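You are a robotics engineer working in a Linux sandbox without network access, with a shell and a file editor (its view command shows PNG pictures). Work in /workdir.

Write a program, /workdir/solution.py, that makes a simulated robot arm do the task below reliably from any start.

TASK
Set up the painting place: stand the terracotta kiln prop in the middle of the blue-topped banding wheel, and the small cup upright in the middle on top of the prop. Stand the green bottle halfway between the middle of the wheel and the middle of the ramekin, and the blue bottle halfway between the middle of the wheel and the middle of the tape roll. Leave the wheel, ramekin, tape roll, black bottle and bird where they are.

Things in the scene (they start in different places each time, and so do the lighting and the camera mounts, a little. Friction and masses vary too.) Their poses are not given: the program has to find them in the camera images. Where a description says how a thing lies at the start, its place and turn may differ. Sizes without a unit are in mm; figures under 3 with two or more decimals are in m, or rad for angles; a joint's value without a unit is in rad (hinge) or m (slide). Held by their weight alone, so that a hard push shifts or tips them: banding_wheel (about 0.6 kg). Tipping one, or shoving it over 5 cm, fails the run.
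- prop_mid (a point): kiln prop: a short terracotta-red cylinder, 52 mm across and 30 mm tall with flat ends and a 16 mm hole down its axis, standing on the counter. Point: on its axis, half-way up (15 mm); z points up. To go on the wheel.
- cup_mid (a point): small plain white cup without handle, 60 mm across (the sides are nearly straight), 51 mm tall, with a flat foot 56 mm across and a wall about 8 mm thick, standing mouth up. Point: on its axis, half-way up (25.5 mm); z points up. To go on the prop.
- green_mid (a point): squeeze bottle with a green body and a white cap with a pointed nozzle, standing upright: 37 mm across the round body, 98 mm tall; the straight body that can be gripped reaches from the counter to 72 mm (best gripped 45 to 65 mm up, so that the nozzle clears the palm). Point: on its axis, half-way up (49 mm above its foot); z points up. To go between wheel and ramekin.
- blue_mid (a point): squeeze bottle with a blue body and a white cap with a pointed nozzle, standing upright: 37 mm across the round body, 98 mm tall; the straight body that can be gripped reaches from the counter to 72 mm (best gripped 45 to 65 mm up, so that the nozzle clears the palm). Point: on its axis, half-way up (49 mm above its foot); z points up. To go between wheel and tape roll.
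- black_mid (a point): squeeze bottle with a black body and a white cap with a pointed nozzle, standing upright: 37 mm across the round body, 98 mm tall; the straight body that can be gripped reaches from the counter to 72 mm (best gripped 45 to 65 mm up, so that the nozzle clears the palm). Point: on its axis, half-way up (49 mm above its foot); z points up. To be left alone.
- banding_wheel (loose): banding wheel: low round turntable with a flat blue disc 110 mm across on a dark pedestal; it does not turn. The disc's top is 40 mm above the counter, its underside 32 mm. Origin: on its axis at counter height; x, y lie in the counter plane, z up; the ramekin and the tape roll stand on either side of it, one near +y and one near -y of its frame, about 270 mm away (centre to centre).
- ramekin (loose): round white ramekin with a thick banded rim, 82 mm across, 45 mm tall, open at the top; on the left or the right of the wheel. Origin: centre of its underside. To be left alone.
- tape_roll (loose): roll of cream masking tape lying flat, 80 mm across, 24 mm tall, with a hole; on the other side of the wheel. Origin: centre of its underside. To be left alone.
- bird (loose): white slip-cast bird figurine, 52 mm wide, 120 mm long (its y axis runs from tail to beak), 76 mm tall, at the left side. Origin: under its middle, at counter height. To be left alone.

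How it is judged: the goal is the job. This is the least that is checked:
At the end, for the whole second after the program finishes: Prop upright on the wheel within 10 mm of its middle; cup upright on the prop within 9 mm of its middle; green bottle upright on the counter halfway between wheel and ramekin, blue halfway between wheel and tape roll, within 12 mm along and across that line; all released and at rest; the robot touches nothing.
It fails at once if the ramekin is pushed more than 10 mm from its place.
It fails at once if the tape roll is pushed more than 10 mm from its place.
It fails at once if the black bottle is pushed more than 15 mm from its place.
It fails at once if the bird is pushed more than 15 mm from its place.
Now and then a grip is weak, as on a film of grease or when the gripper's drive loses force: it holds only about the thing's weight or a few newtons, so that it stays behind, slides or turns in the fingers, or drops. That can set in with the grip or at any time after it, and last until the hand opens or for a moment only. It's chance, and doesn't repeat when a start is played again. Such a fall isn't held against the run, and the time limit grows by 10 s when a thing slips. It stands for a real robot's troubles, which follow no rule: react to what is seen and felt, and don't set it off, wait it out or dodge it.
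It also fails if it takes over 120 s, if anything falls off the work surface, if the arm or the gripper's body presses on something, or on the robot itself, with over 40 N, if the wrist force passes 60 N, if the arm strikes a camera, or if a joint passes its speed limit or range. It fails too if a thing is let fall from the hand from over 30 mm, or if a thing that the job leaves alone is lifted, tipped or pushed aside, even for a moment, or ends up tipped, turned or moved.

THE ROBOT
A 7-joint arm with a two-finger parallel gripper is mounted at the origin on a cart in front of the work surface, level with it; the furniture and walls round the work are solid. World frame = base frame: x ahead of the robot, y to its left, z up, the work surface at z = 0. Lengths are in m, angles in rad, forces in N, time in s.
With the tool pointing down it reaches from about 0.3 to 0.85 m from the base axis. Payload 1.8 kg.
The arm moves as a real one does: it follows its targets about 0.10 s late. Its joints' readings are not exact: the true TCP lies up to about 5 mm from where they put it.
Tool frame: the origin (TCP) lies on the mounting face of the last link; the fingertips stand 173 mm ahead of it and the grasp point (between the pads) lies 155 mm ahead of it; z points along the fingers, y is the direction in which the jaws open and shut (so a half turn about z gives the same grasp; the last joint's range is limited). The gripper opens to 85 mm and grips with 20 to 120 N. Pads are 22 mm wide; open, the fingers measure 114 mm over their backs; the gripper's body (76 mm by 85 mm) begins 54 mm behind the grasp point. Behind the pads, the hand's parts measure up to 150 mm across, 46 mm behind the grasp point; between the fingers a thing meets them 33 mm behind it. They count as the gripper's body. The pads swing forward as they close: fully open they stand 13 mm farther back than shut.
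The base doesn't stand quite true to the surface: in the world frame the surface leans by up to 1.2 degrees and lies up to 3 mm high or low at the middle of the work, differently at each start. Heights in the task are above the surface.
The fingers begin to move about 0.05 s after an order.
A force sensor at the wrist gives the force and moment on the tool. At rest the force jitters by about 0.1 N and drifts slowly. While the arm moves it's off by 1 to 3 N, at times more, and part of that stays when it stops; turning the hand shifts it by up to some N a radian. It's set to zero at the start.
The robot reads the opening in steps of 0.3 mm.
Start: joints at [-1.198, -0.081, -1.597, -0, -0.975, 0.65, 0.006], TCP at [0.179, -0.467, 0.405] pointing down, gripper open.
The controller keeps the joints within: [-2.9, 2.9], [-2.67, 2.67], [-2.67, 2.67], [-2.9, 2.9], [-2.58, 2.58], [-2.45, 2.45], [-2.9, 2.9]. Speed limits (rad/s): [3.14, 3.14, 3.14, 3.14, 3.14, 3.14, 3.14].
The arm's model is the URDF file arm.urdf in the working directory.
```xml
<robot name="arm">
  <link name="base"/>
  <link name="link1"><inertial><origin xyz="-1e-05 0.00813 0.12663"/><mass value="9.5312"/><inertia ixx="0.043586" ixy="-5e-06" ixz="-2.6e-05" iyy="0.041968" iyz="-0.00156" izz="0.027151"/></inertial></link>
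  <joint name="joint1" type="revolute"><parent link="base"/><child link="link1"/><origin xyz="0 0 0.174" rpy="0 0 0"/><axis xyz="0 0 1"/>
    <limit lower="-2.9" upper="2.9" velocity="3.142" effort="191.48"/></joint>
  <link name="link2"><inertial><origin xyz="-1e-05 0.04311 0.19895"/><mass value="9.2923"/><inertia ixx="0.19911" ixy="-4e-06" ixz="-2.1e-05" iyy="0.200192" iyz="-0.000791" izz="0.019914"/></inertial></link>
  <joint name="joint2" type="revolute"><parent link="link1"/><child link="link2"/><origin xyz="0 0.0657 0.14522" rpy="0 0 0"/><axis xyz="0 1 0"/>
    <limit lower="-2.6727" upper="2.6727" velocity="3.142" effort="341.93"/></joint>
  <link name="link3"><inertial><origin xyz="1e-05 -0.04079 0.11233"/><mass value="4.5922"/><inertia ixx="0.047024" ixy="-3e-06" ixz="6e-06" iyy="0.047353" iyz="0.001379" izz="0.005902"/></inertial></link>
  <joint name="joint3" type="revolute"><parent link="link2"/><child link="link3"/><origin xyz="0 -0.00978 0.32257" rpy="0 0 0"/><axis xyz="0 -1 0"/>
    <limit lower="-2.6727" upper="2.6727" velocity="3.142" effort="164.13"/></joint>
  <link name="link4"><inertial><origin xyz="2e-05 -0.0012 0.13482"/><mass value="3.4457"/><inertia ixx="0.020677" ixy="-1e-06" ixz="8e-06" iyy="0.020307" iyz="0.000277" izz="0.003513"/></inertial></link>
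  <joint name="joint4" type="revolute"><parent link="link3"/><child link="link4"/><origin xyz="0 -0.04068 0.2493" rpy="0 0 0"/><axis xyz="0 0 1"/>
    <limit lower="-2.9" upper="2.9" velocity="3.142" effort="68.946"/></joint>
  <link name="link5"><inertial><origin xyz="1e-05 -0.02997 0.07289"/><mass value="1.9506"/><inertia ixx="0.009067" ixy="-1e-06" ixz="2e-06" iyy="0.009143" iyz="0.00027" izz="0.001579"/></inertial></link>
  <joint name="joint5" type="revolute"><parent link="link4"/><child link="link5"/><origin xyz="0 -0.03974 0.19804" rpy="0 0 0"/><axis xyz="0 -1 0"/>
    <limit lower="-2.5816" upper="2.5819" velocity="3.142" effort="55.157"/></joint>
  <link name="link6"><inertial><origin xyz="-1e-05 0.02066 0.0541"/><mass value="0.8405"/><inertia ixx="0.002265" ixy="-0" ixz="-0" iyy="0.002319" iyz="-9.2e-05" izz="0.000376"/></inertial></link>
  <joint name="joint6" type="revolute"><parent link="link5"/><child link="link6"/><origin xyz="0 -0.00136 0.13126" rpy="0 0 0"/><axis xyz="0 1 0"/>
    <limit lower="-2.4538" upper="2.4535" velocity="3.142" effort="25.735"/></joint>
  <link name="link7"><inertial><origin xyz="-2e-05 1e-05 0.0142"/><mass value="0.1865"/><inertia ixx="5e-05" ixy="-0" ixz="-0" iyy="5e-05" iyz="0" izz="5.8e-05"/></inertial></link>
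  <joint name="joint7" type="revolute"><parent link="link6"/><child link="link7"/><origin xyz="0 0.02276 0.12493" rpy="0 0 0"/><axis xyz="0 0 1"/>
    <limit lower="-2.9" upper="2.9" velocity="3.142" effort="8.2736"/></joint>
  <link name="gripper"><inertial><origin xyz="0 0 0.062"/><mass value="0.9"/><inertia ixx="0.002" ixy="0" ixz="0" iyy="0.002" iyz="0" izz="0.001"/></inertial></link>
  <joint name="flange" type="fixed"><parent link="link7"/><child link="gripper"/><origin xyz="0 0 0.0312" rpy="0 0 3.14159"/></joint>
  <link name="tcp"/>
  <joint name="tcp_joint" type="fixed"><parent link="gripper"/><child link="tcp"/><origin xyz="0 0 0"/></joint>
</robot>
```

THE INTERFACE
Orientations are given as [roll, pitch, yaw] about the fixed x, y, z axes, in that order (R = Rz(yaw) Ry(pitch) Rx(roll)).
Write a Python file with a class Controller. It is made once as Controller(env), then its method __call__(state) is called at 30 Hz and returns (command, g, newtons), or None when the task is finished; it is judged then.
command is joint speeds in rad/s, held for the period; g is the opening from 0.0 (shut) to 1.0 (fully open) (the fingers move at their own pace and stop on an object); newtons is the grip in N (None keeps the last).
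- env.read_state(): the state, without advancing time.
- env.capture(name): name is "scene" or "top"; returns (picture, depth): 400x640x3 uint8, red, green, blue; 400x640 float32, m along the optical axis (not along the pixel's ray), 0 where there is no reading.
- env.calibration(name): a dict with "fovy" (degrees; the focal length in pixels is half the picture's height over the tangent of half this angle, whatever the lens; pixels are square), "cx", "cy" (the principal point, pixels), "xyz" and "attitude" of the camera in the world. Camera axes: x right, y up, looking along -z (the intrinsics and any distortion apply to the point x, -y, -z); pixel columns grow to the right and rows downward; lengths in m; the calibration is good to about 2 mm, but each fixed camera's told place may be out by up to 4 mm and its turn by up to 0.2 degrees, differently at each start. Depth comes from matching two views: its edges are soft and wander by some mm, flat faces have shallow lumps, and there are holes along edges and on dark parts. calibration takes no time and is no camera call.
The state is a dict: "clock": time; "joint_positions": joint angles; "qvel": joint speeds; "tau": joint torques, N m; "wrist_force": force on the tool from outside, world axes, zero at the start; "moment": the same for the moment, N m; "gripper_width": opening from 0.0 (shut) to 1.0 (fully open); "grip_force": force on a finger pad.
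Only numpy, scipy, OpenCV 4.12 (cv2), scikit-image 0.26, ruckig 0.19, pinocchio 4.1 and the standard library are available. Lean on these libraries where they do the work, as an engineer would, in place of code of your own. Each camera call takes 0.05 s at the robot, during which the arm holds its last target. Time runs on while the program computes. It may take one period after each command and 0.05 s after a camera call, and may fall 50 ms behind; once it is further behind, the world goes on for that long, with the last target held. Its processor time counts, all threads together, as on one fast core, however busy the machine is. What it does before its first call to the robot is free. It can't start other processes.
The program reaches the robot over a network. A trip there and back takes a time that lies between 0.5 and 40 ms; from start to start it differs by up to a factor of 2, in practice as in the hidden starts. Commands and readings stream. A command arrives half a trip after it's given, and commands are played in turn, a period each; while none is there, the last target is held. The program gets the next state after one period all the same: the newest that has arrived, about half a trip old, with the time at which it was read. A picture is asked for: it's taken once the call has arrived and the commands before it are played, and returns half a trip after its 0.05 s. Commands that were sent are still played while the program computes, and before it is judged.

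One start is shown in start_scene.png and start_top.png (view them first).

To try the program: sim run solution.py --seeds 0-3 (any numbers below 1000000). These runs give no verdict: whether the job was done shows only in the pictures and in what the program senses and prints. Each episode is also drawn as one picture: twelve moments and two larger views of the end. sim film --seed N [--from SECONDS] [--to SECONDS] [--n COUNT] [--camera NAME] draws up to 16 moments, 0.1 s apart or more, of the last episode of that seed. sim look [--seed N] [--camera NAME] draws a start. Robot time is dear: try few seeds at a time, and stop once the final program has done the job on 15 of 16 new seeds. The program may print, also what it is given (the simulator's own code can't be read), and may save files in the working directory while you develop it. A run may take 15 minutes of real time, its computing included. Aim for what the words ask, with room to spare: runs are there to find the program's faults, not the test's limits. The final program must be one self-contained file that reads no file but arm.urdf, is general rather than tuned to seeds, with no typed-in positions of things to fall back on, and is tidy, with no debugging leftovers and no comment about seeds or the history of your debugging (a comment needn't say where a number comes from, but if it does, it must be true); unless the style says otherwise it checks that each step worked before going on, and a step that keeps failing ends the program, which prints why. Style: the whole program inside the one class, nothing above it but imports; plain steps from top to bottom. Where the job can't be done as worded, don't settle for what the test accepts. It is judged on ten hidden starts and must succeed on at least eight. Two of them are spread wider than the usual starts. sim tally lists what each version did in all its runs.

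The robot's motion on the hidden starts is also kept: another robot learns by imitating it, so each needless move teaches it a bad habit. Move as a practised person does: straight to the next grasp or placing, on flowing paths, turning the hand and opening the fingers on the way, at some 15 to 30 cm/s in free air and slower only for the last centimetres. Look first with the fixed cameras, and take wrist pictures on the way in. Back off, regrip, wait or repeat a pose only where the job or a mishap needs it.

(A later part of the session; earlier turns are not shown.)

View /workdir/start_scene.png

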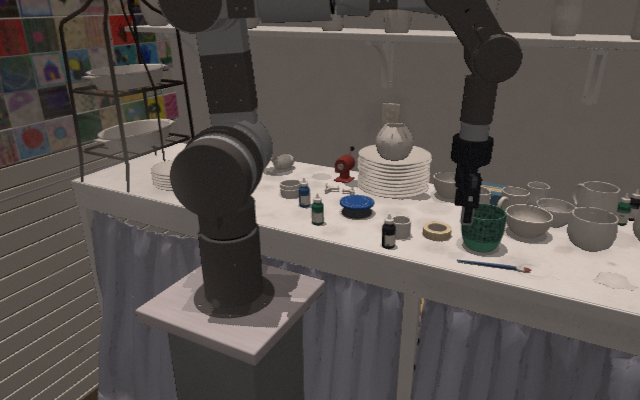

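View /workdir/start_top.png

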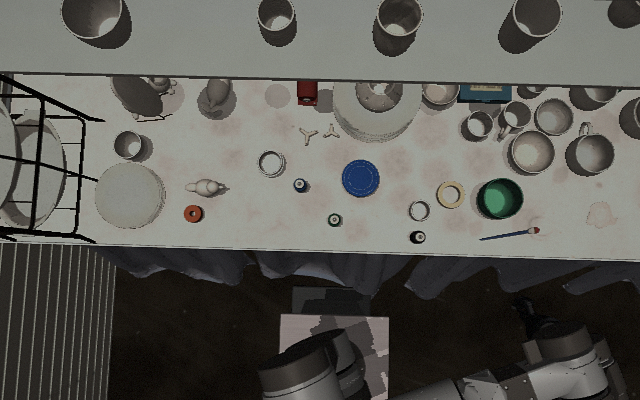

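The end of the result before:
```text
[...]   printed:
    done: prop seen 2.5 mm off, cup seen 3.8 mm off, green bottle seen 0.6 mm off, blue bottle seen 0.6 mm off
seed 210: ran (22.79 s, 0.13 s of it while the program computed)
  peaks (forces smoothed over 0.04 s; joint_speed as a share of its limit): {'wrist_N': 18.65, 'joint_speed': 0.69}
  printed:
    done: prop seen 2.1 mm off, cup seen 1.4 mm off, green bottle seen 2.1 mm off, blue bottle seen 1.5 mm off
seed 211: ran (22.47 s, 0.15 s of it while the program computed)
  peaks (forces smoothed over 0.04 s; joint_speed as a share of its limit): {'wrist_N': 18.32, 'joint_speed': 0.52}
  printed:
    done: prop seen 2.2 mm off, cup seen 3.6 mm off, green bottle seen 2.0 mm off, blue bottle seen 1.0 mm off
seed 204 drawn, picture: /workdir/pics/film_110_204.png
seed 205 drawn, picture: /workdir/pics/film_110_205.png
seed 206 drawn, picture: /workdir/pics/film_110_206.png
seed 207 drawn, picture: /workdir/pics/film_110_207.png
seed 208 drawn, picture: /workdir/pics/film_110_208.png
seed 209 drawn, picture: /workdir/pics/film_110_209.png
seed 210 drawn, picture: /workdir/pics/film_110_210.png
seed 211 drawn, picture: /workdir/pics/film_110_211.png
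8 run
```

```bash
cd /workdir && sim film --seed 204 --n 4 --camera top; python -c "
import cv2,glob,os
f=max(glob.glob('pics/*.png'),key=os.path.getmtime);print(f,cv2.imread(f).shape)"
```

```bash
cd /workdir && python - <<'E'
import cv2,numpy as np
t=[]
for s in range(204,212):
    im=cv2.imread(f'pics/film_110_{s}.png')[675:]
    a=np.hstack([im[130:300,110:480],im[130:300,780:1080]]);a=cv2.resize(a,None,fx=1.3,fy=1.3,interpolation=cv2.INTER_CUBIC)
    cv2.putText(a,str(s),(5,20),0,.7,(0,0,255),2);t.append(a)
cv2.imwrite('a.png',np.vstack([np.hstack(t[i:i+2]) for i in range(0,8,2)]))
E
```

View /workdir/a.png

```text
picture: /workdir/pics/part_2_204.png
pics/part_2_204.png (900, 1200, 3)
```

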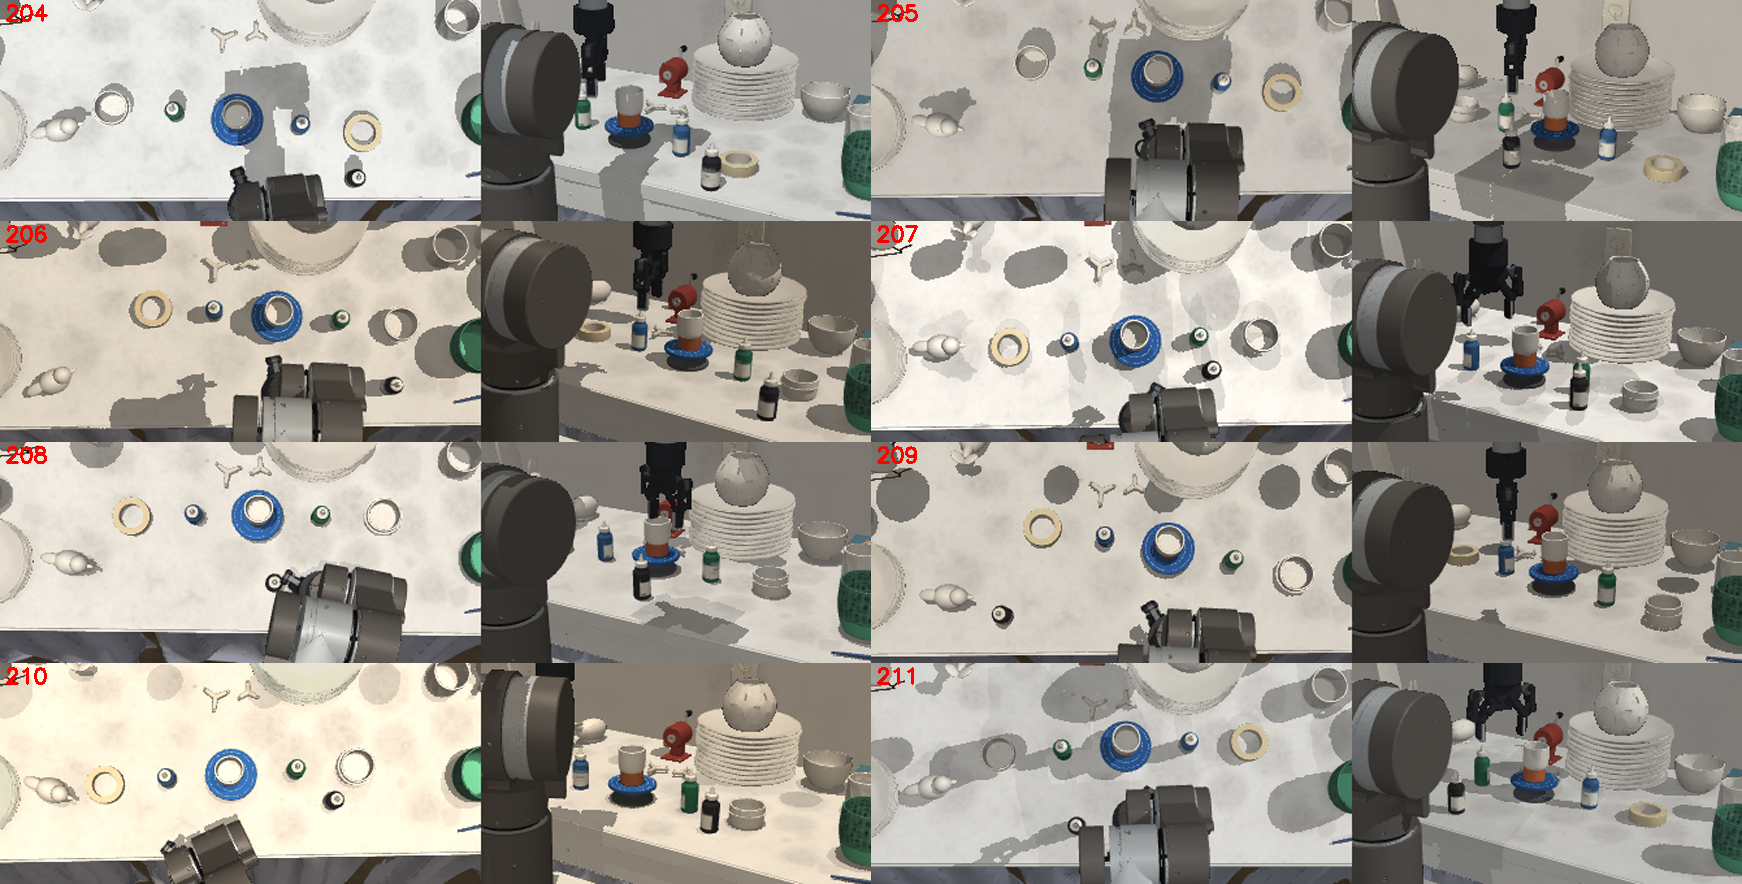

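```bash
cd /workdir && sim run solution.py --seeds 212-219
```

View /workdir/pics/part_2_204.png

```text
seed 212: ran (25.69 s, 0.1 s of it while the program computed)
  peaks (forces smoothed over 0.04 s; joint_speed as a share of its limit): {'wrist_N': 12.3, 'joint_speed': 0.46}
  printed:
    the grip on the green bottle is weak: setting it down
    done: prop seen 0.5 mm off, cup seen 1.1 mm off, green bottle seen 3.1 mm off, blue bottle seen 1.1 mm off
seed 213: ran (22.88 s, 0.12 s of it while the program computed)
  peaks (forces smoothed over 0.04 s; joint_speed as a share of its limit): {'wrist_N': 16.9, 'joint_speed': 0.28}
  printed:
    done: prop seen 0.5 mm off, cup seen 2.1 mm off, green bottle seen 1.0 mm off, blue bottle seen 1.0 mm off
seed 214: ran (25.76 s, 0.12 s of it while the program computed)
  peaks (forces smoothed over 0.04 s; joint_speed as a share of its limit): {'wrist_N': 20.97, 'joint_speed': 0.32}
  printed:
    the grip on the green bottle is weak: setting it down
    the grip on the cup is weak: setting it down
    done: prop seen 3.4 mm off, cup seen 2.5 mm off, green bottle seen 3.9 mm off, blue bottle seen 1.1 mm off
seed 215: ran (21.13 s, 0.14 s of it while the program computed)
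  peaks (forces smoothed over 0.04 s; joint_speed as a share of its limit): {'wrist_N': 19.09, 'joint_speed': 0.63}
  printed:
    done: prop seen 1.8 mm off, cup seen 1.0 mm off, green bottle seen 2.9 mm off, blue bottle seen 1.8 mm off
seed 216: ran (24.52 s, 0.12 s of it while the program computed)
  peaks (forces smoothed over 0.04 s; joint_speed as a share of its limit): {'wrist_N': 18.85, 'joint_speed': 0.28}
  printed:
    the grip on the prop is weak: setting it down
    done: prop seen 2.5 mm off, cup seen 2.9 mm off, green bottle seen 1.6 mm off, blue bottle seen 2.0 mm off
seed 217: ran (23.55 s, 0.12 s of it while the program computed)
  peaks (forces smoothed over 0.04 s; joint_speed as a share of its limit): {'wrist_N': 18.32, 'joint_speed': 0.29}
  printed:
    done: prop seen 1.1 mm off, cup seen 2.5 mm off, green bottle seen 1.0 mm off, blue bottle seen 2.6 mm off
seed 218: ran (21.38 s, 0.12 s of it while the program computed)
  peaks (forces smoothed over 0.04 s; joint_speed as a share of its limit): {'wrist_N': 11.96, 'joint_speed': 0.28}
  printed:
    done: prop seen 0.7 mm off, cup seen 1.1 mm off, green bottle seen 0.5 mm off, blue bottle seen 0.0 mm off
seed 219: ran (23.87 s, 0.15 s of it while the program computed)
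  peaks (forces smoothed over 0.04 s; joint_speed as a share of its limit): {'wrist_N': 18.36, 'joint_speed': 0.55}
  printed:
    done: prop seen 1.8 mm off, cup seen 2.2 mm off, green bottle seen 2.0 mm off, blue bottle seen 1.5 mm off
seed 212 drawn, picture: /workdir/pics/film_118_212.png
seed 213 drawn, picture: /workdir/pics/film_118_213.png
seed 214 drawn, picture: /workdir/pics/film_118_214.png
seed 215 drawn, picture: /workdir/pics/film_118_215.png
seed 216 drawn, picture: /workdir/pics/film_118_216.png
seed 217 drawn, picture: /workdir/pics/film_118_217.png
seed 218 drawn, picture: /workdir/pics/film_118_218.png
seed 219 drawn, picture: /workdir/pics/film_118_219.png
8 run
```

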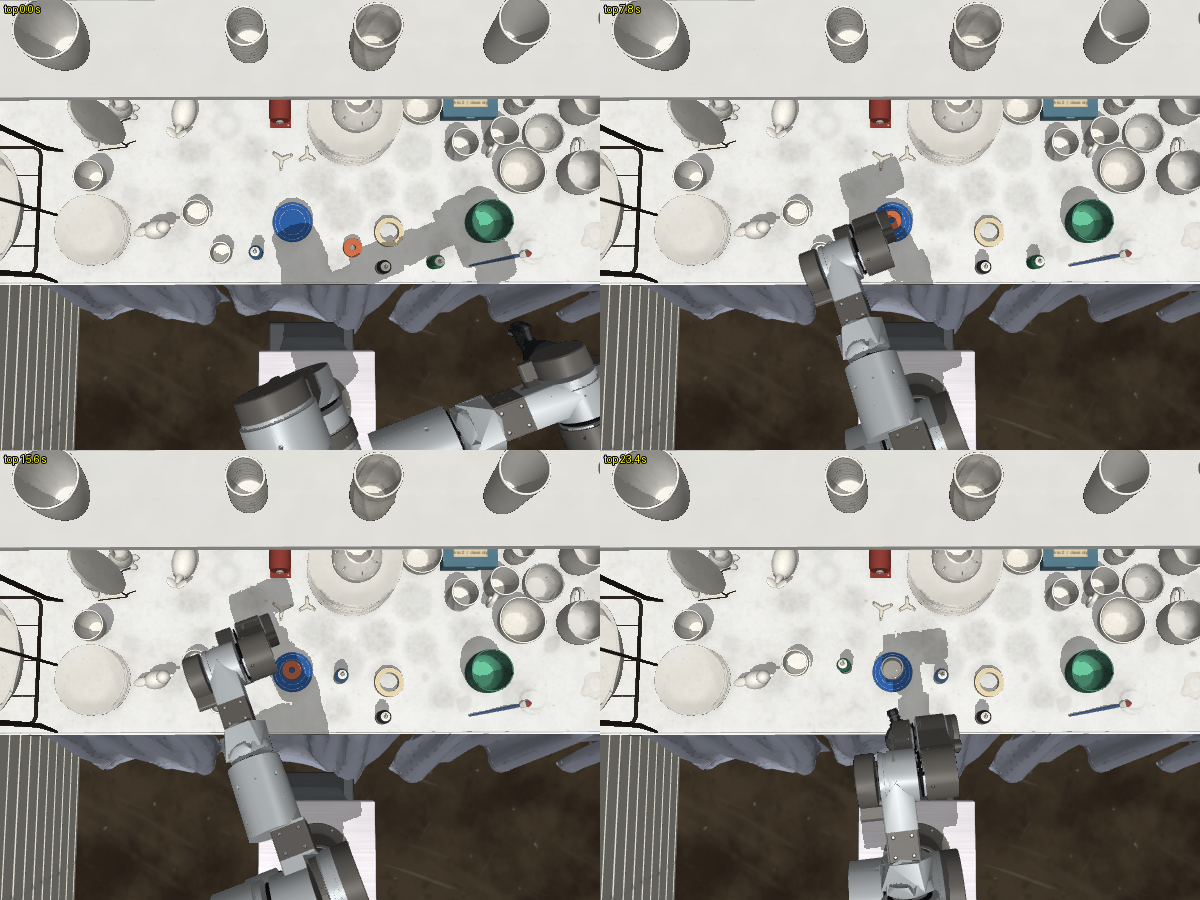

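```bash
cd /workdir && cat > diffs.py <<'E'
import subprocess,cv2,numpy as np
def film(s,cam):
    f=subprocess.run(f'sim film --seed {s} --n 4 --camera {cam}',shell=True,capture_output=True,text=True).stdout.split()[-1]
    im=cv2.imread(f);return im[:450,:600],im[450:,600:]
t=[]
for s in range(204,220):
    a,b=film(s,'top');c,d=film(s,'scene')
    cv2.imwrite(f'logs/ends{s}.png',np.vstack([np.hstack([a,b]),np.hstack([c,d])]))
    a,b=a[150:295,120:470],b[150:295,120:470];c,d=c[160:305,210:430],d[160:305,210:430]
    df=lambda a,b:255-np.clip(cv2.absdiff(a,b).astype(int)*4,0,255).astype('u1')
    r=np.hstack([b,df(a,b),d,df(c,d)]);cv2.putText(r,str(s),(5,20),0,.6,(0,0,255),2);t.append(r)
for k in range(2):cv2.imwrite(f'd{k}.png',cv2.resize(np.vstack(t[8*k:8*k+8]),None,fx=1.35,fy=1.35,interpolation=cv2.INTER_CUBIC))
E
python diffs.py; sim tally | tail -30; md5sum solution.py
```

View /workdir/d0.png

View /workdir/d1.png

```text
versions 1-4: 22 runs
version 5, dev.py: 3 runs, on seeds 14-16; peak wrist force 20 N, highest fall 46 mm, largest shift of a thing to be left alone 10 mm
version 6, dev.py: 3 runs, on seeds 15-17; peak wrist force 20 N, highest fall 1231 mm, largest shift of a thing to be left alone 1 mm
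version 7, dev.py: 3 runs, on seeds 18-20; peak wrist force 26 N, highest fall 91 mm, largest shift of a thing to be left alone 57 mm
version 8, dev.py: 8 runs, on seeds 21-28; peak wrist force 21 N, highest fall 0 mm, largest shift of a thing to be left alone 0 mm
version 9, probe.py: 49 runs, on seeds 100-147,201; peak wrist force 1 N, highest fall 0 mm, largest shift of a thing to be left alone 0 mm
version 10, dev.py: 1 runs, on seeds 28; peak wrist force 18 N, highest fall 3 mm, largest shift of a thing to be left alone 0 mm
version 11, dev.py: 1 runs, on seeds 18; peak wrist force 28 N, highest fall 50 mm, largest shift of a thing to be left alone 0 mm
version 12, dev.py: 2 runs, on seeds 29-30; peak wrist force 27 N, highest fall 64 mm, largest shift of a thing to be left alone 0 mm
version 13, dev.py: 4 runs, on seeds 102,116-117,130; peak wrist force 23 N, highest fall 0 mm, largest shift of a thing to be left alone 11 mm
version 14, dev.py: 2 runs, on seeds 102,130; peak wrist force 23 N, highest fall 0 mm, largest shift of a thing to be left alone 0 mm
version 15, solution.py: 4 runs, on seeds 200-203; peak wrist force 19 N, highest fall 0 mm, largest shift of a thing to be left alone 0 mm
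version 16, solution.py as it stands: 16 runs, on seeds 204-219; peak wrist force 21 N, highest fall 0 mm, largest shift of a thing to be left alone 0 mm
dba2973ec2a90f182463747de1873329  solution.py
```

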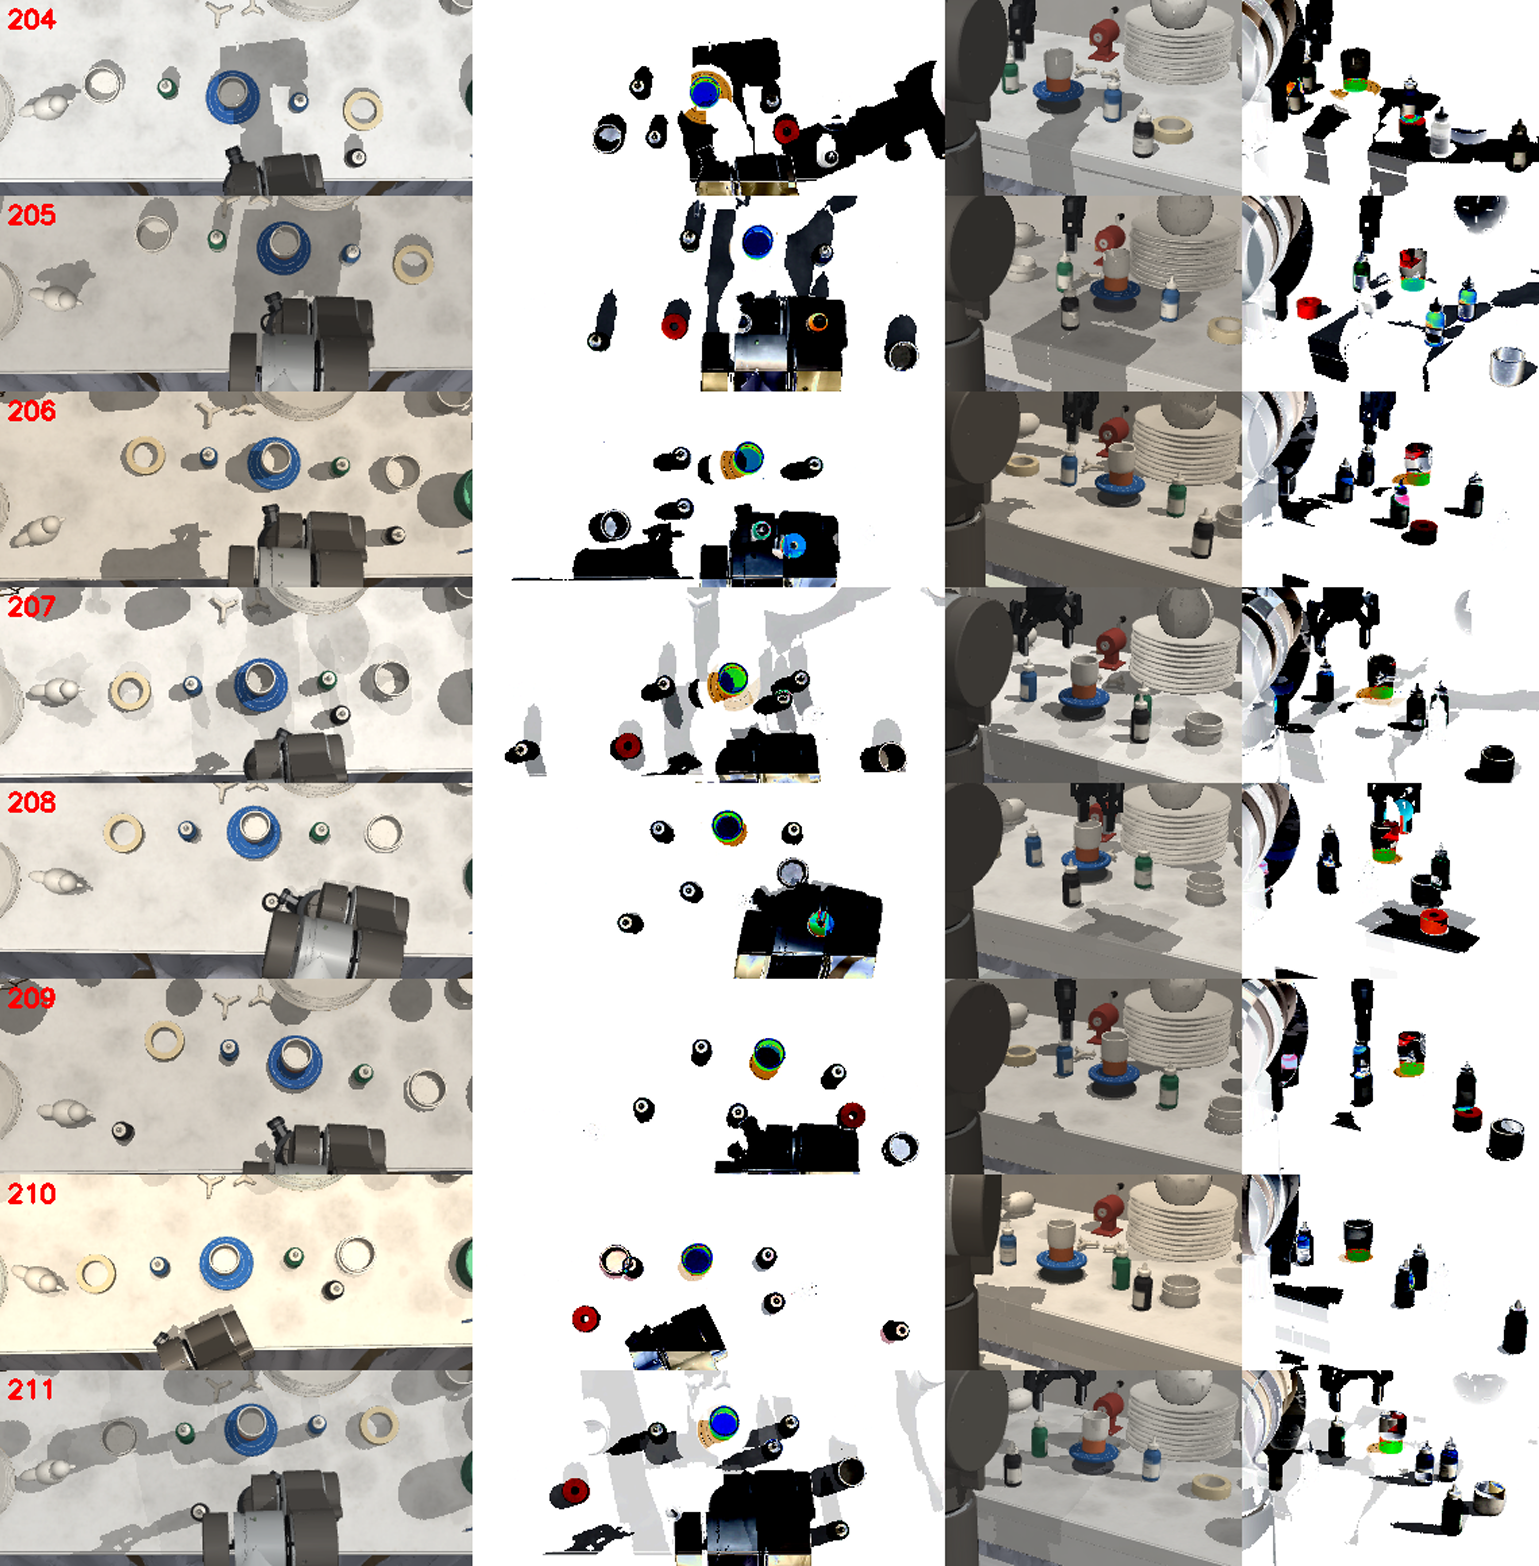

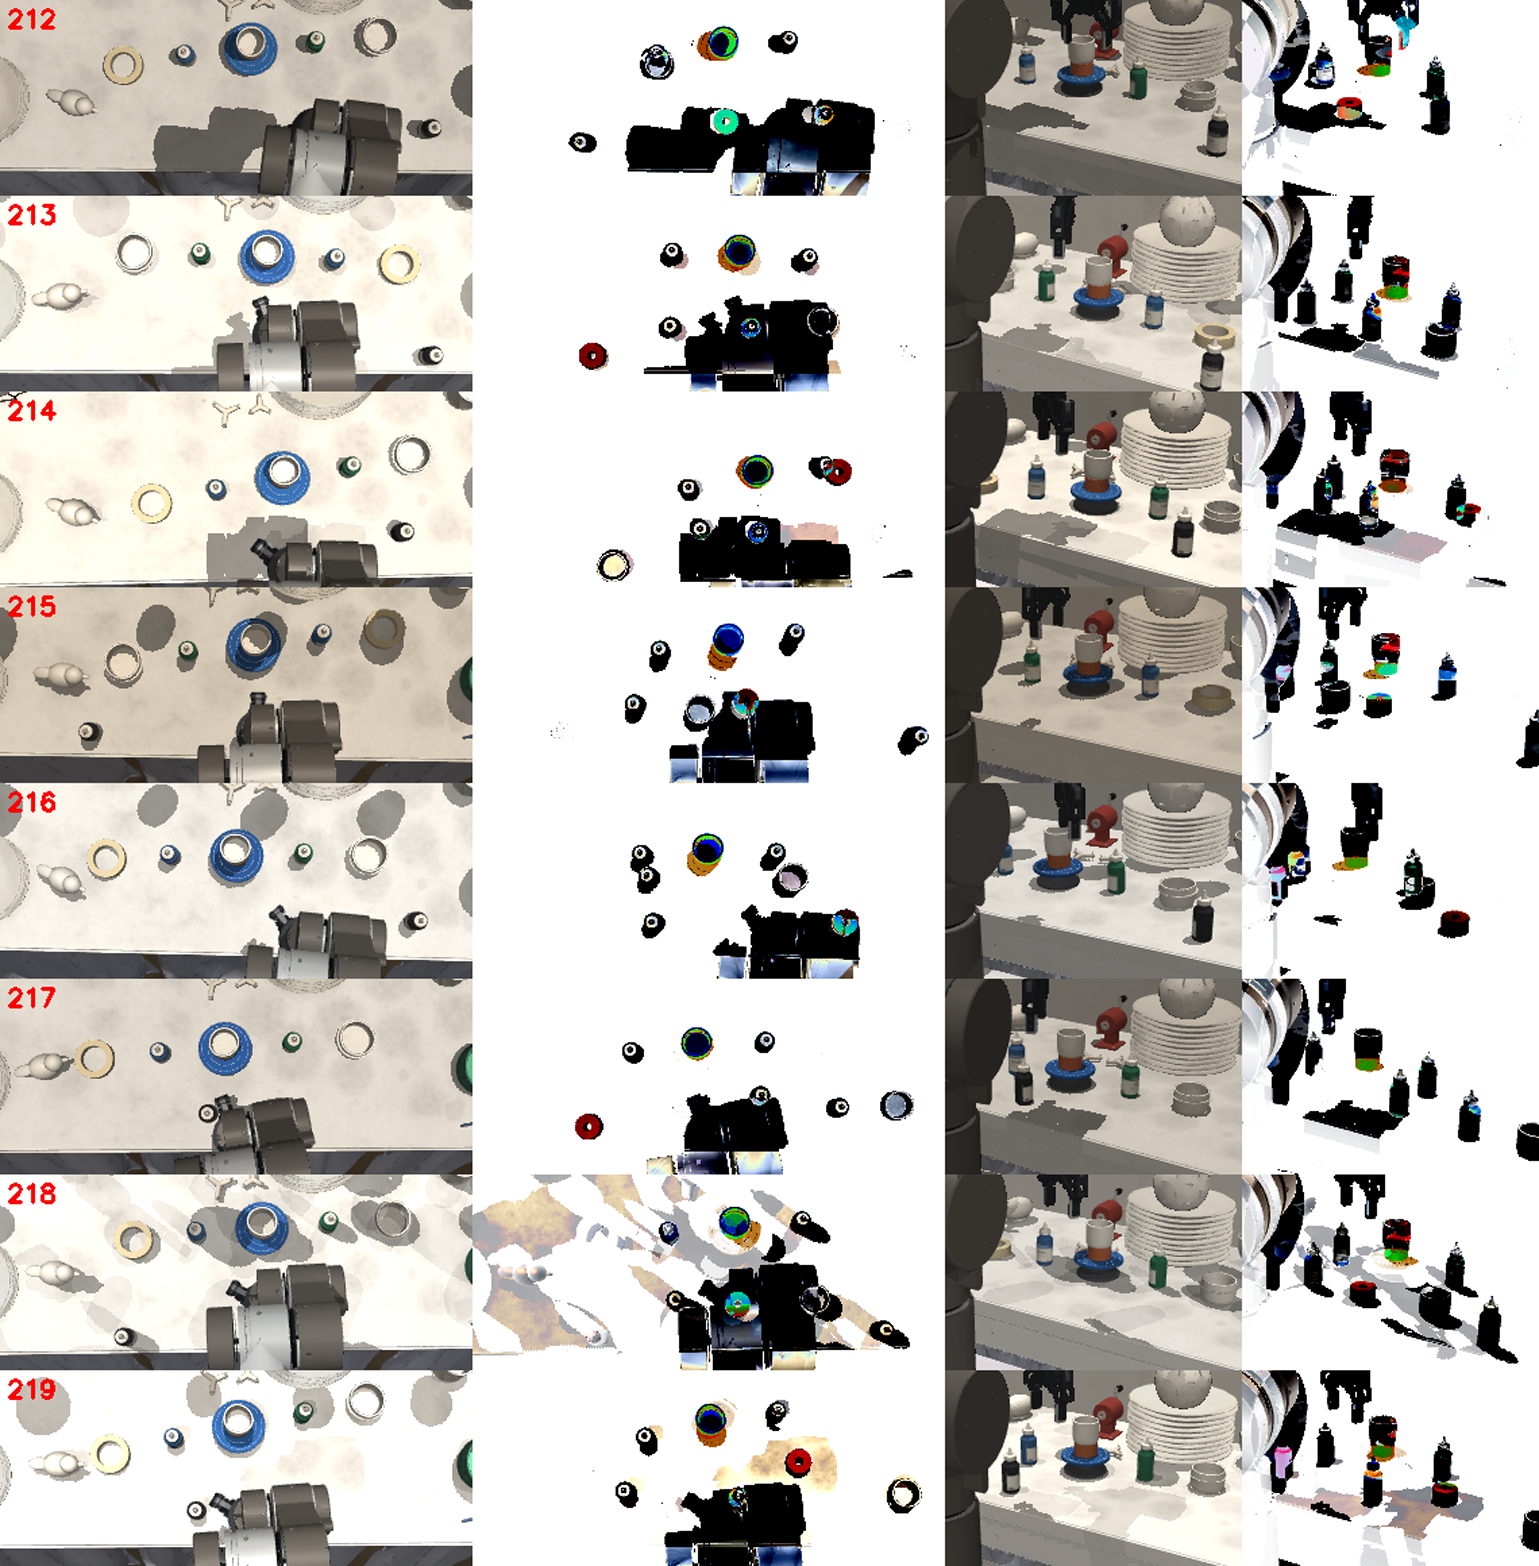

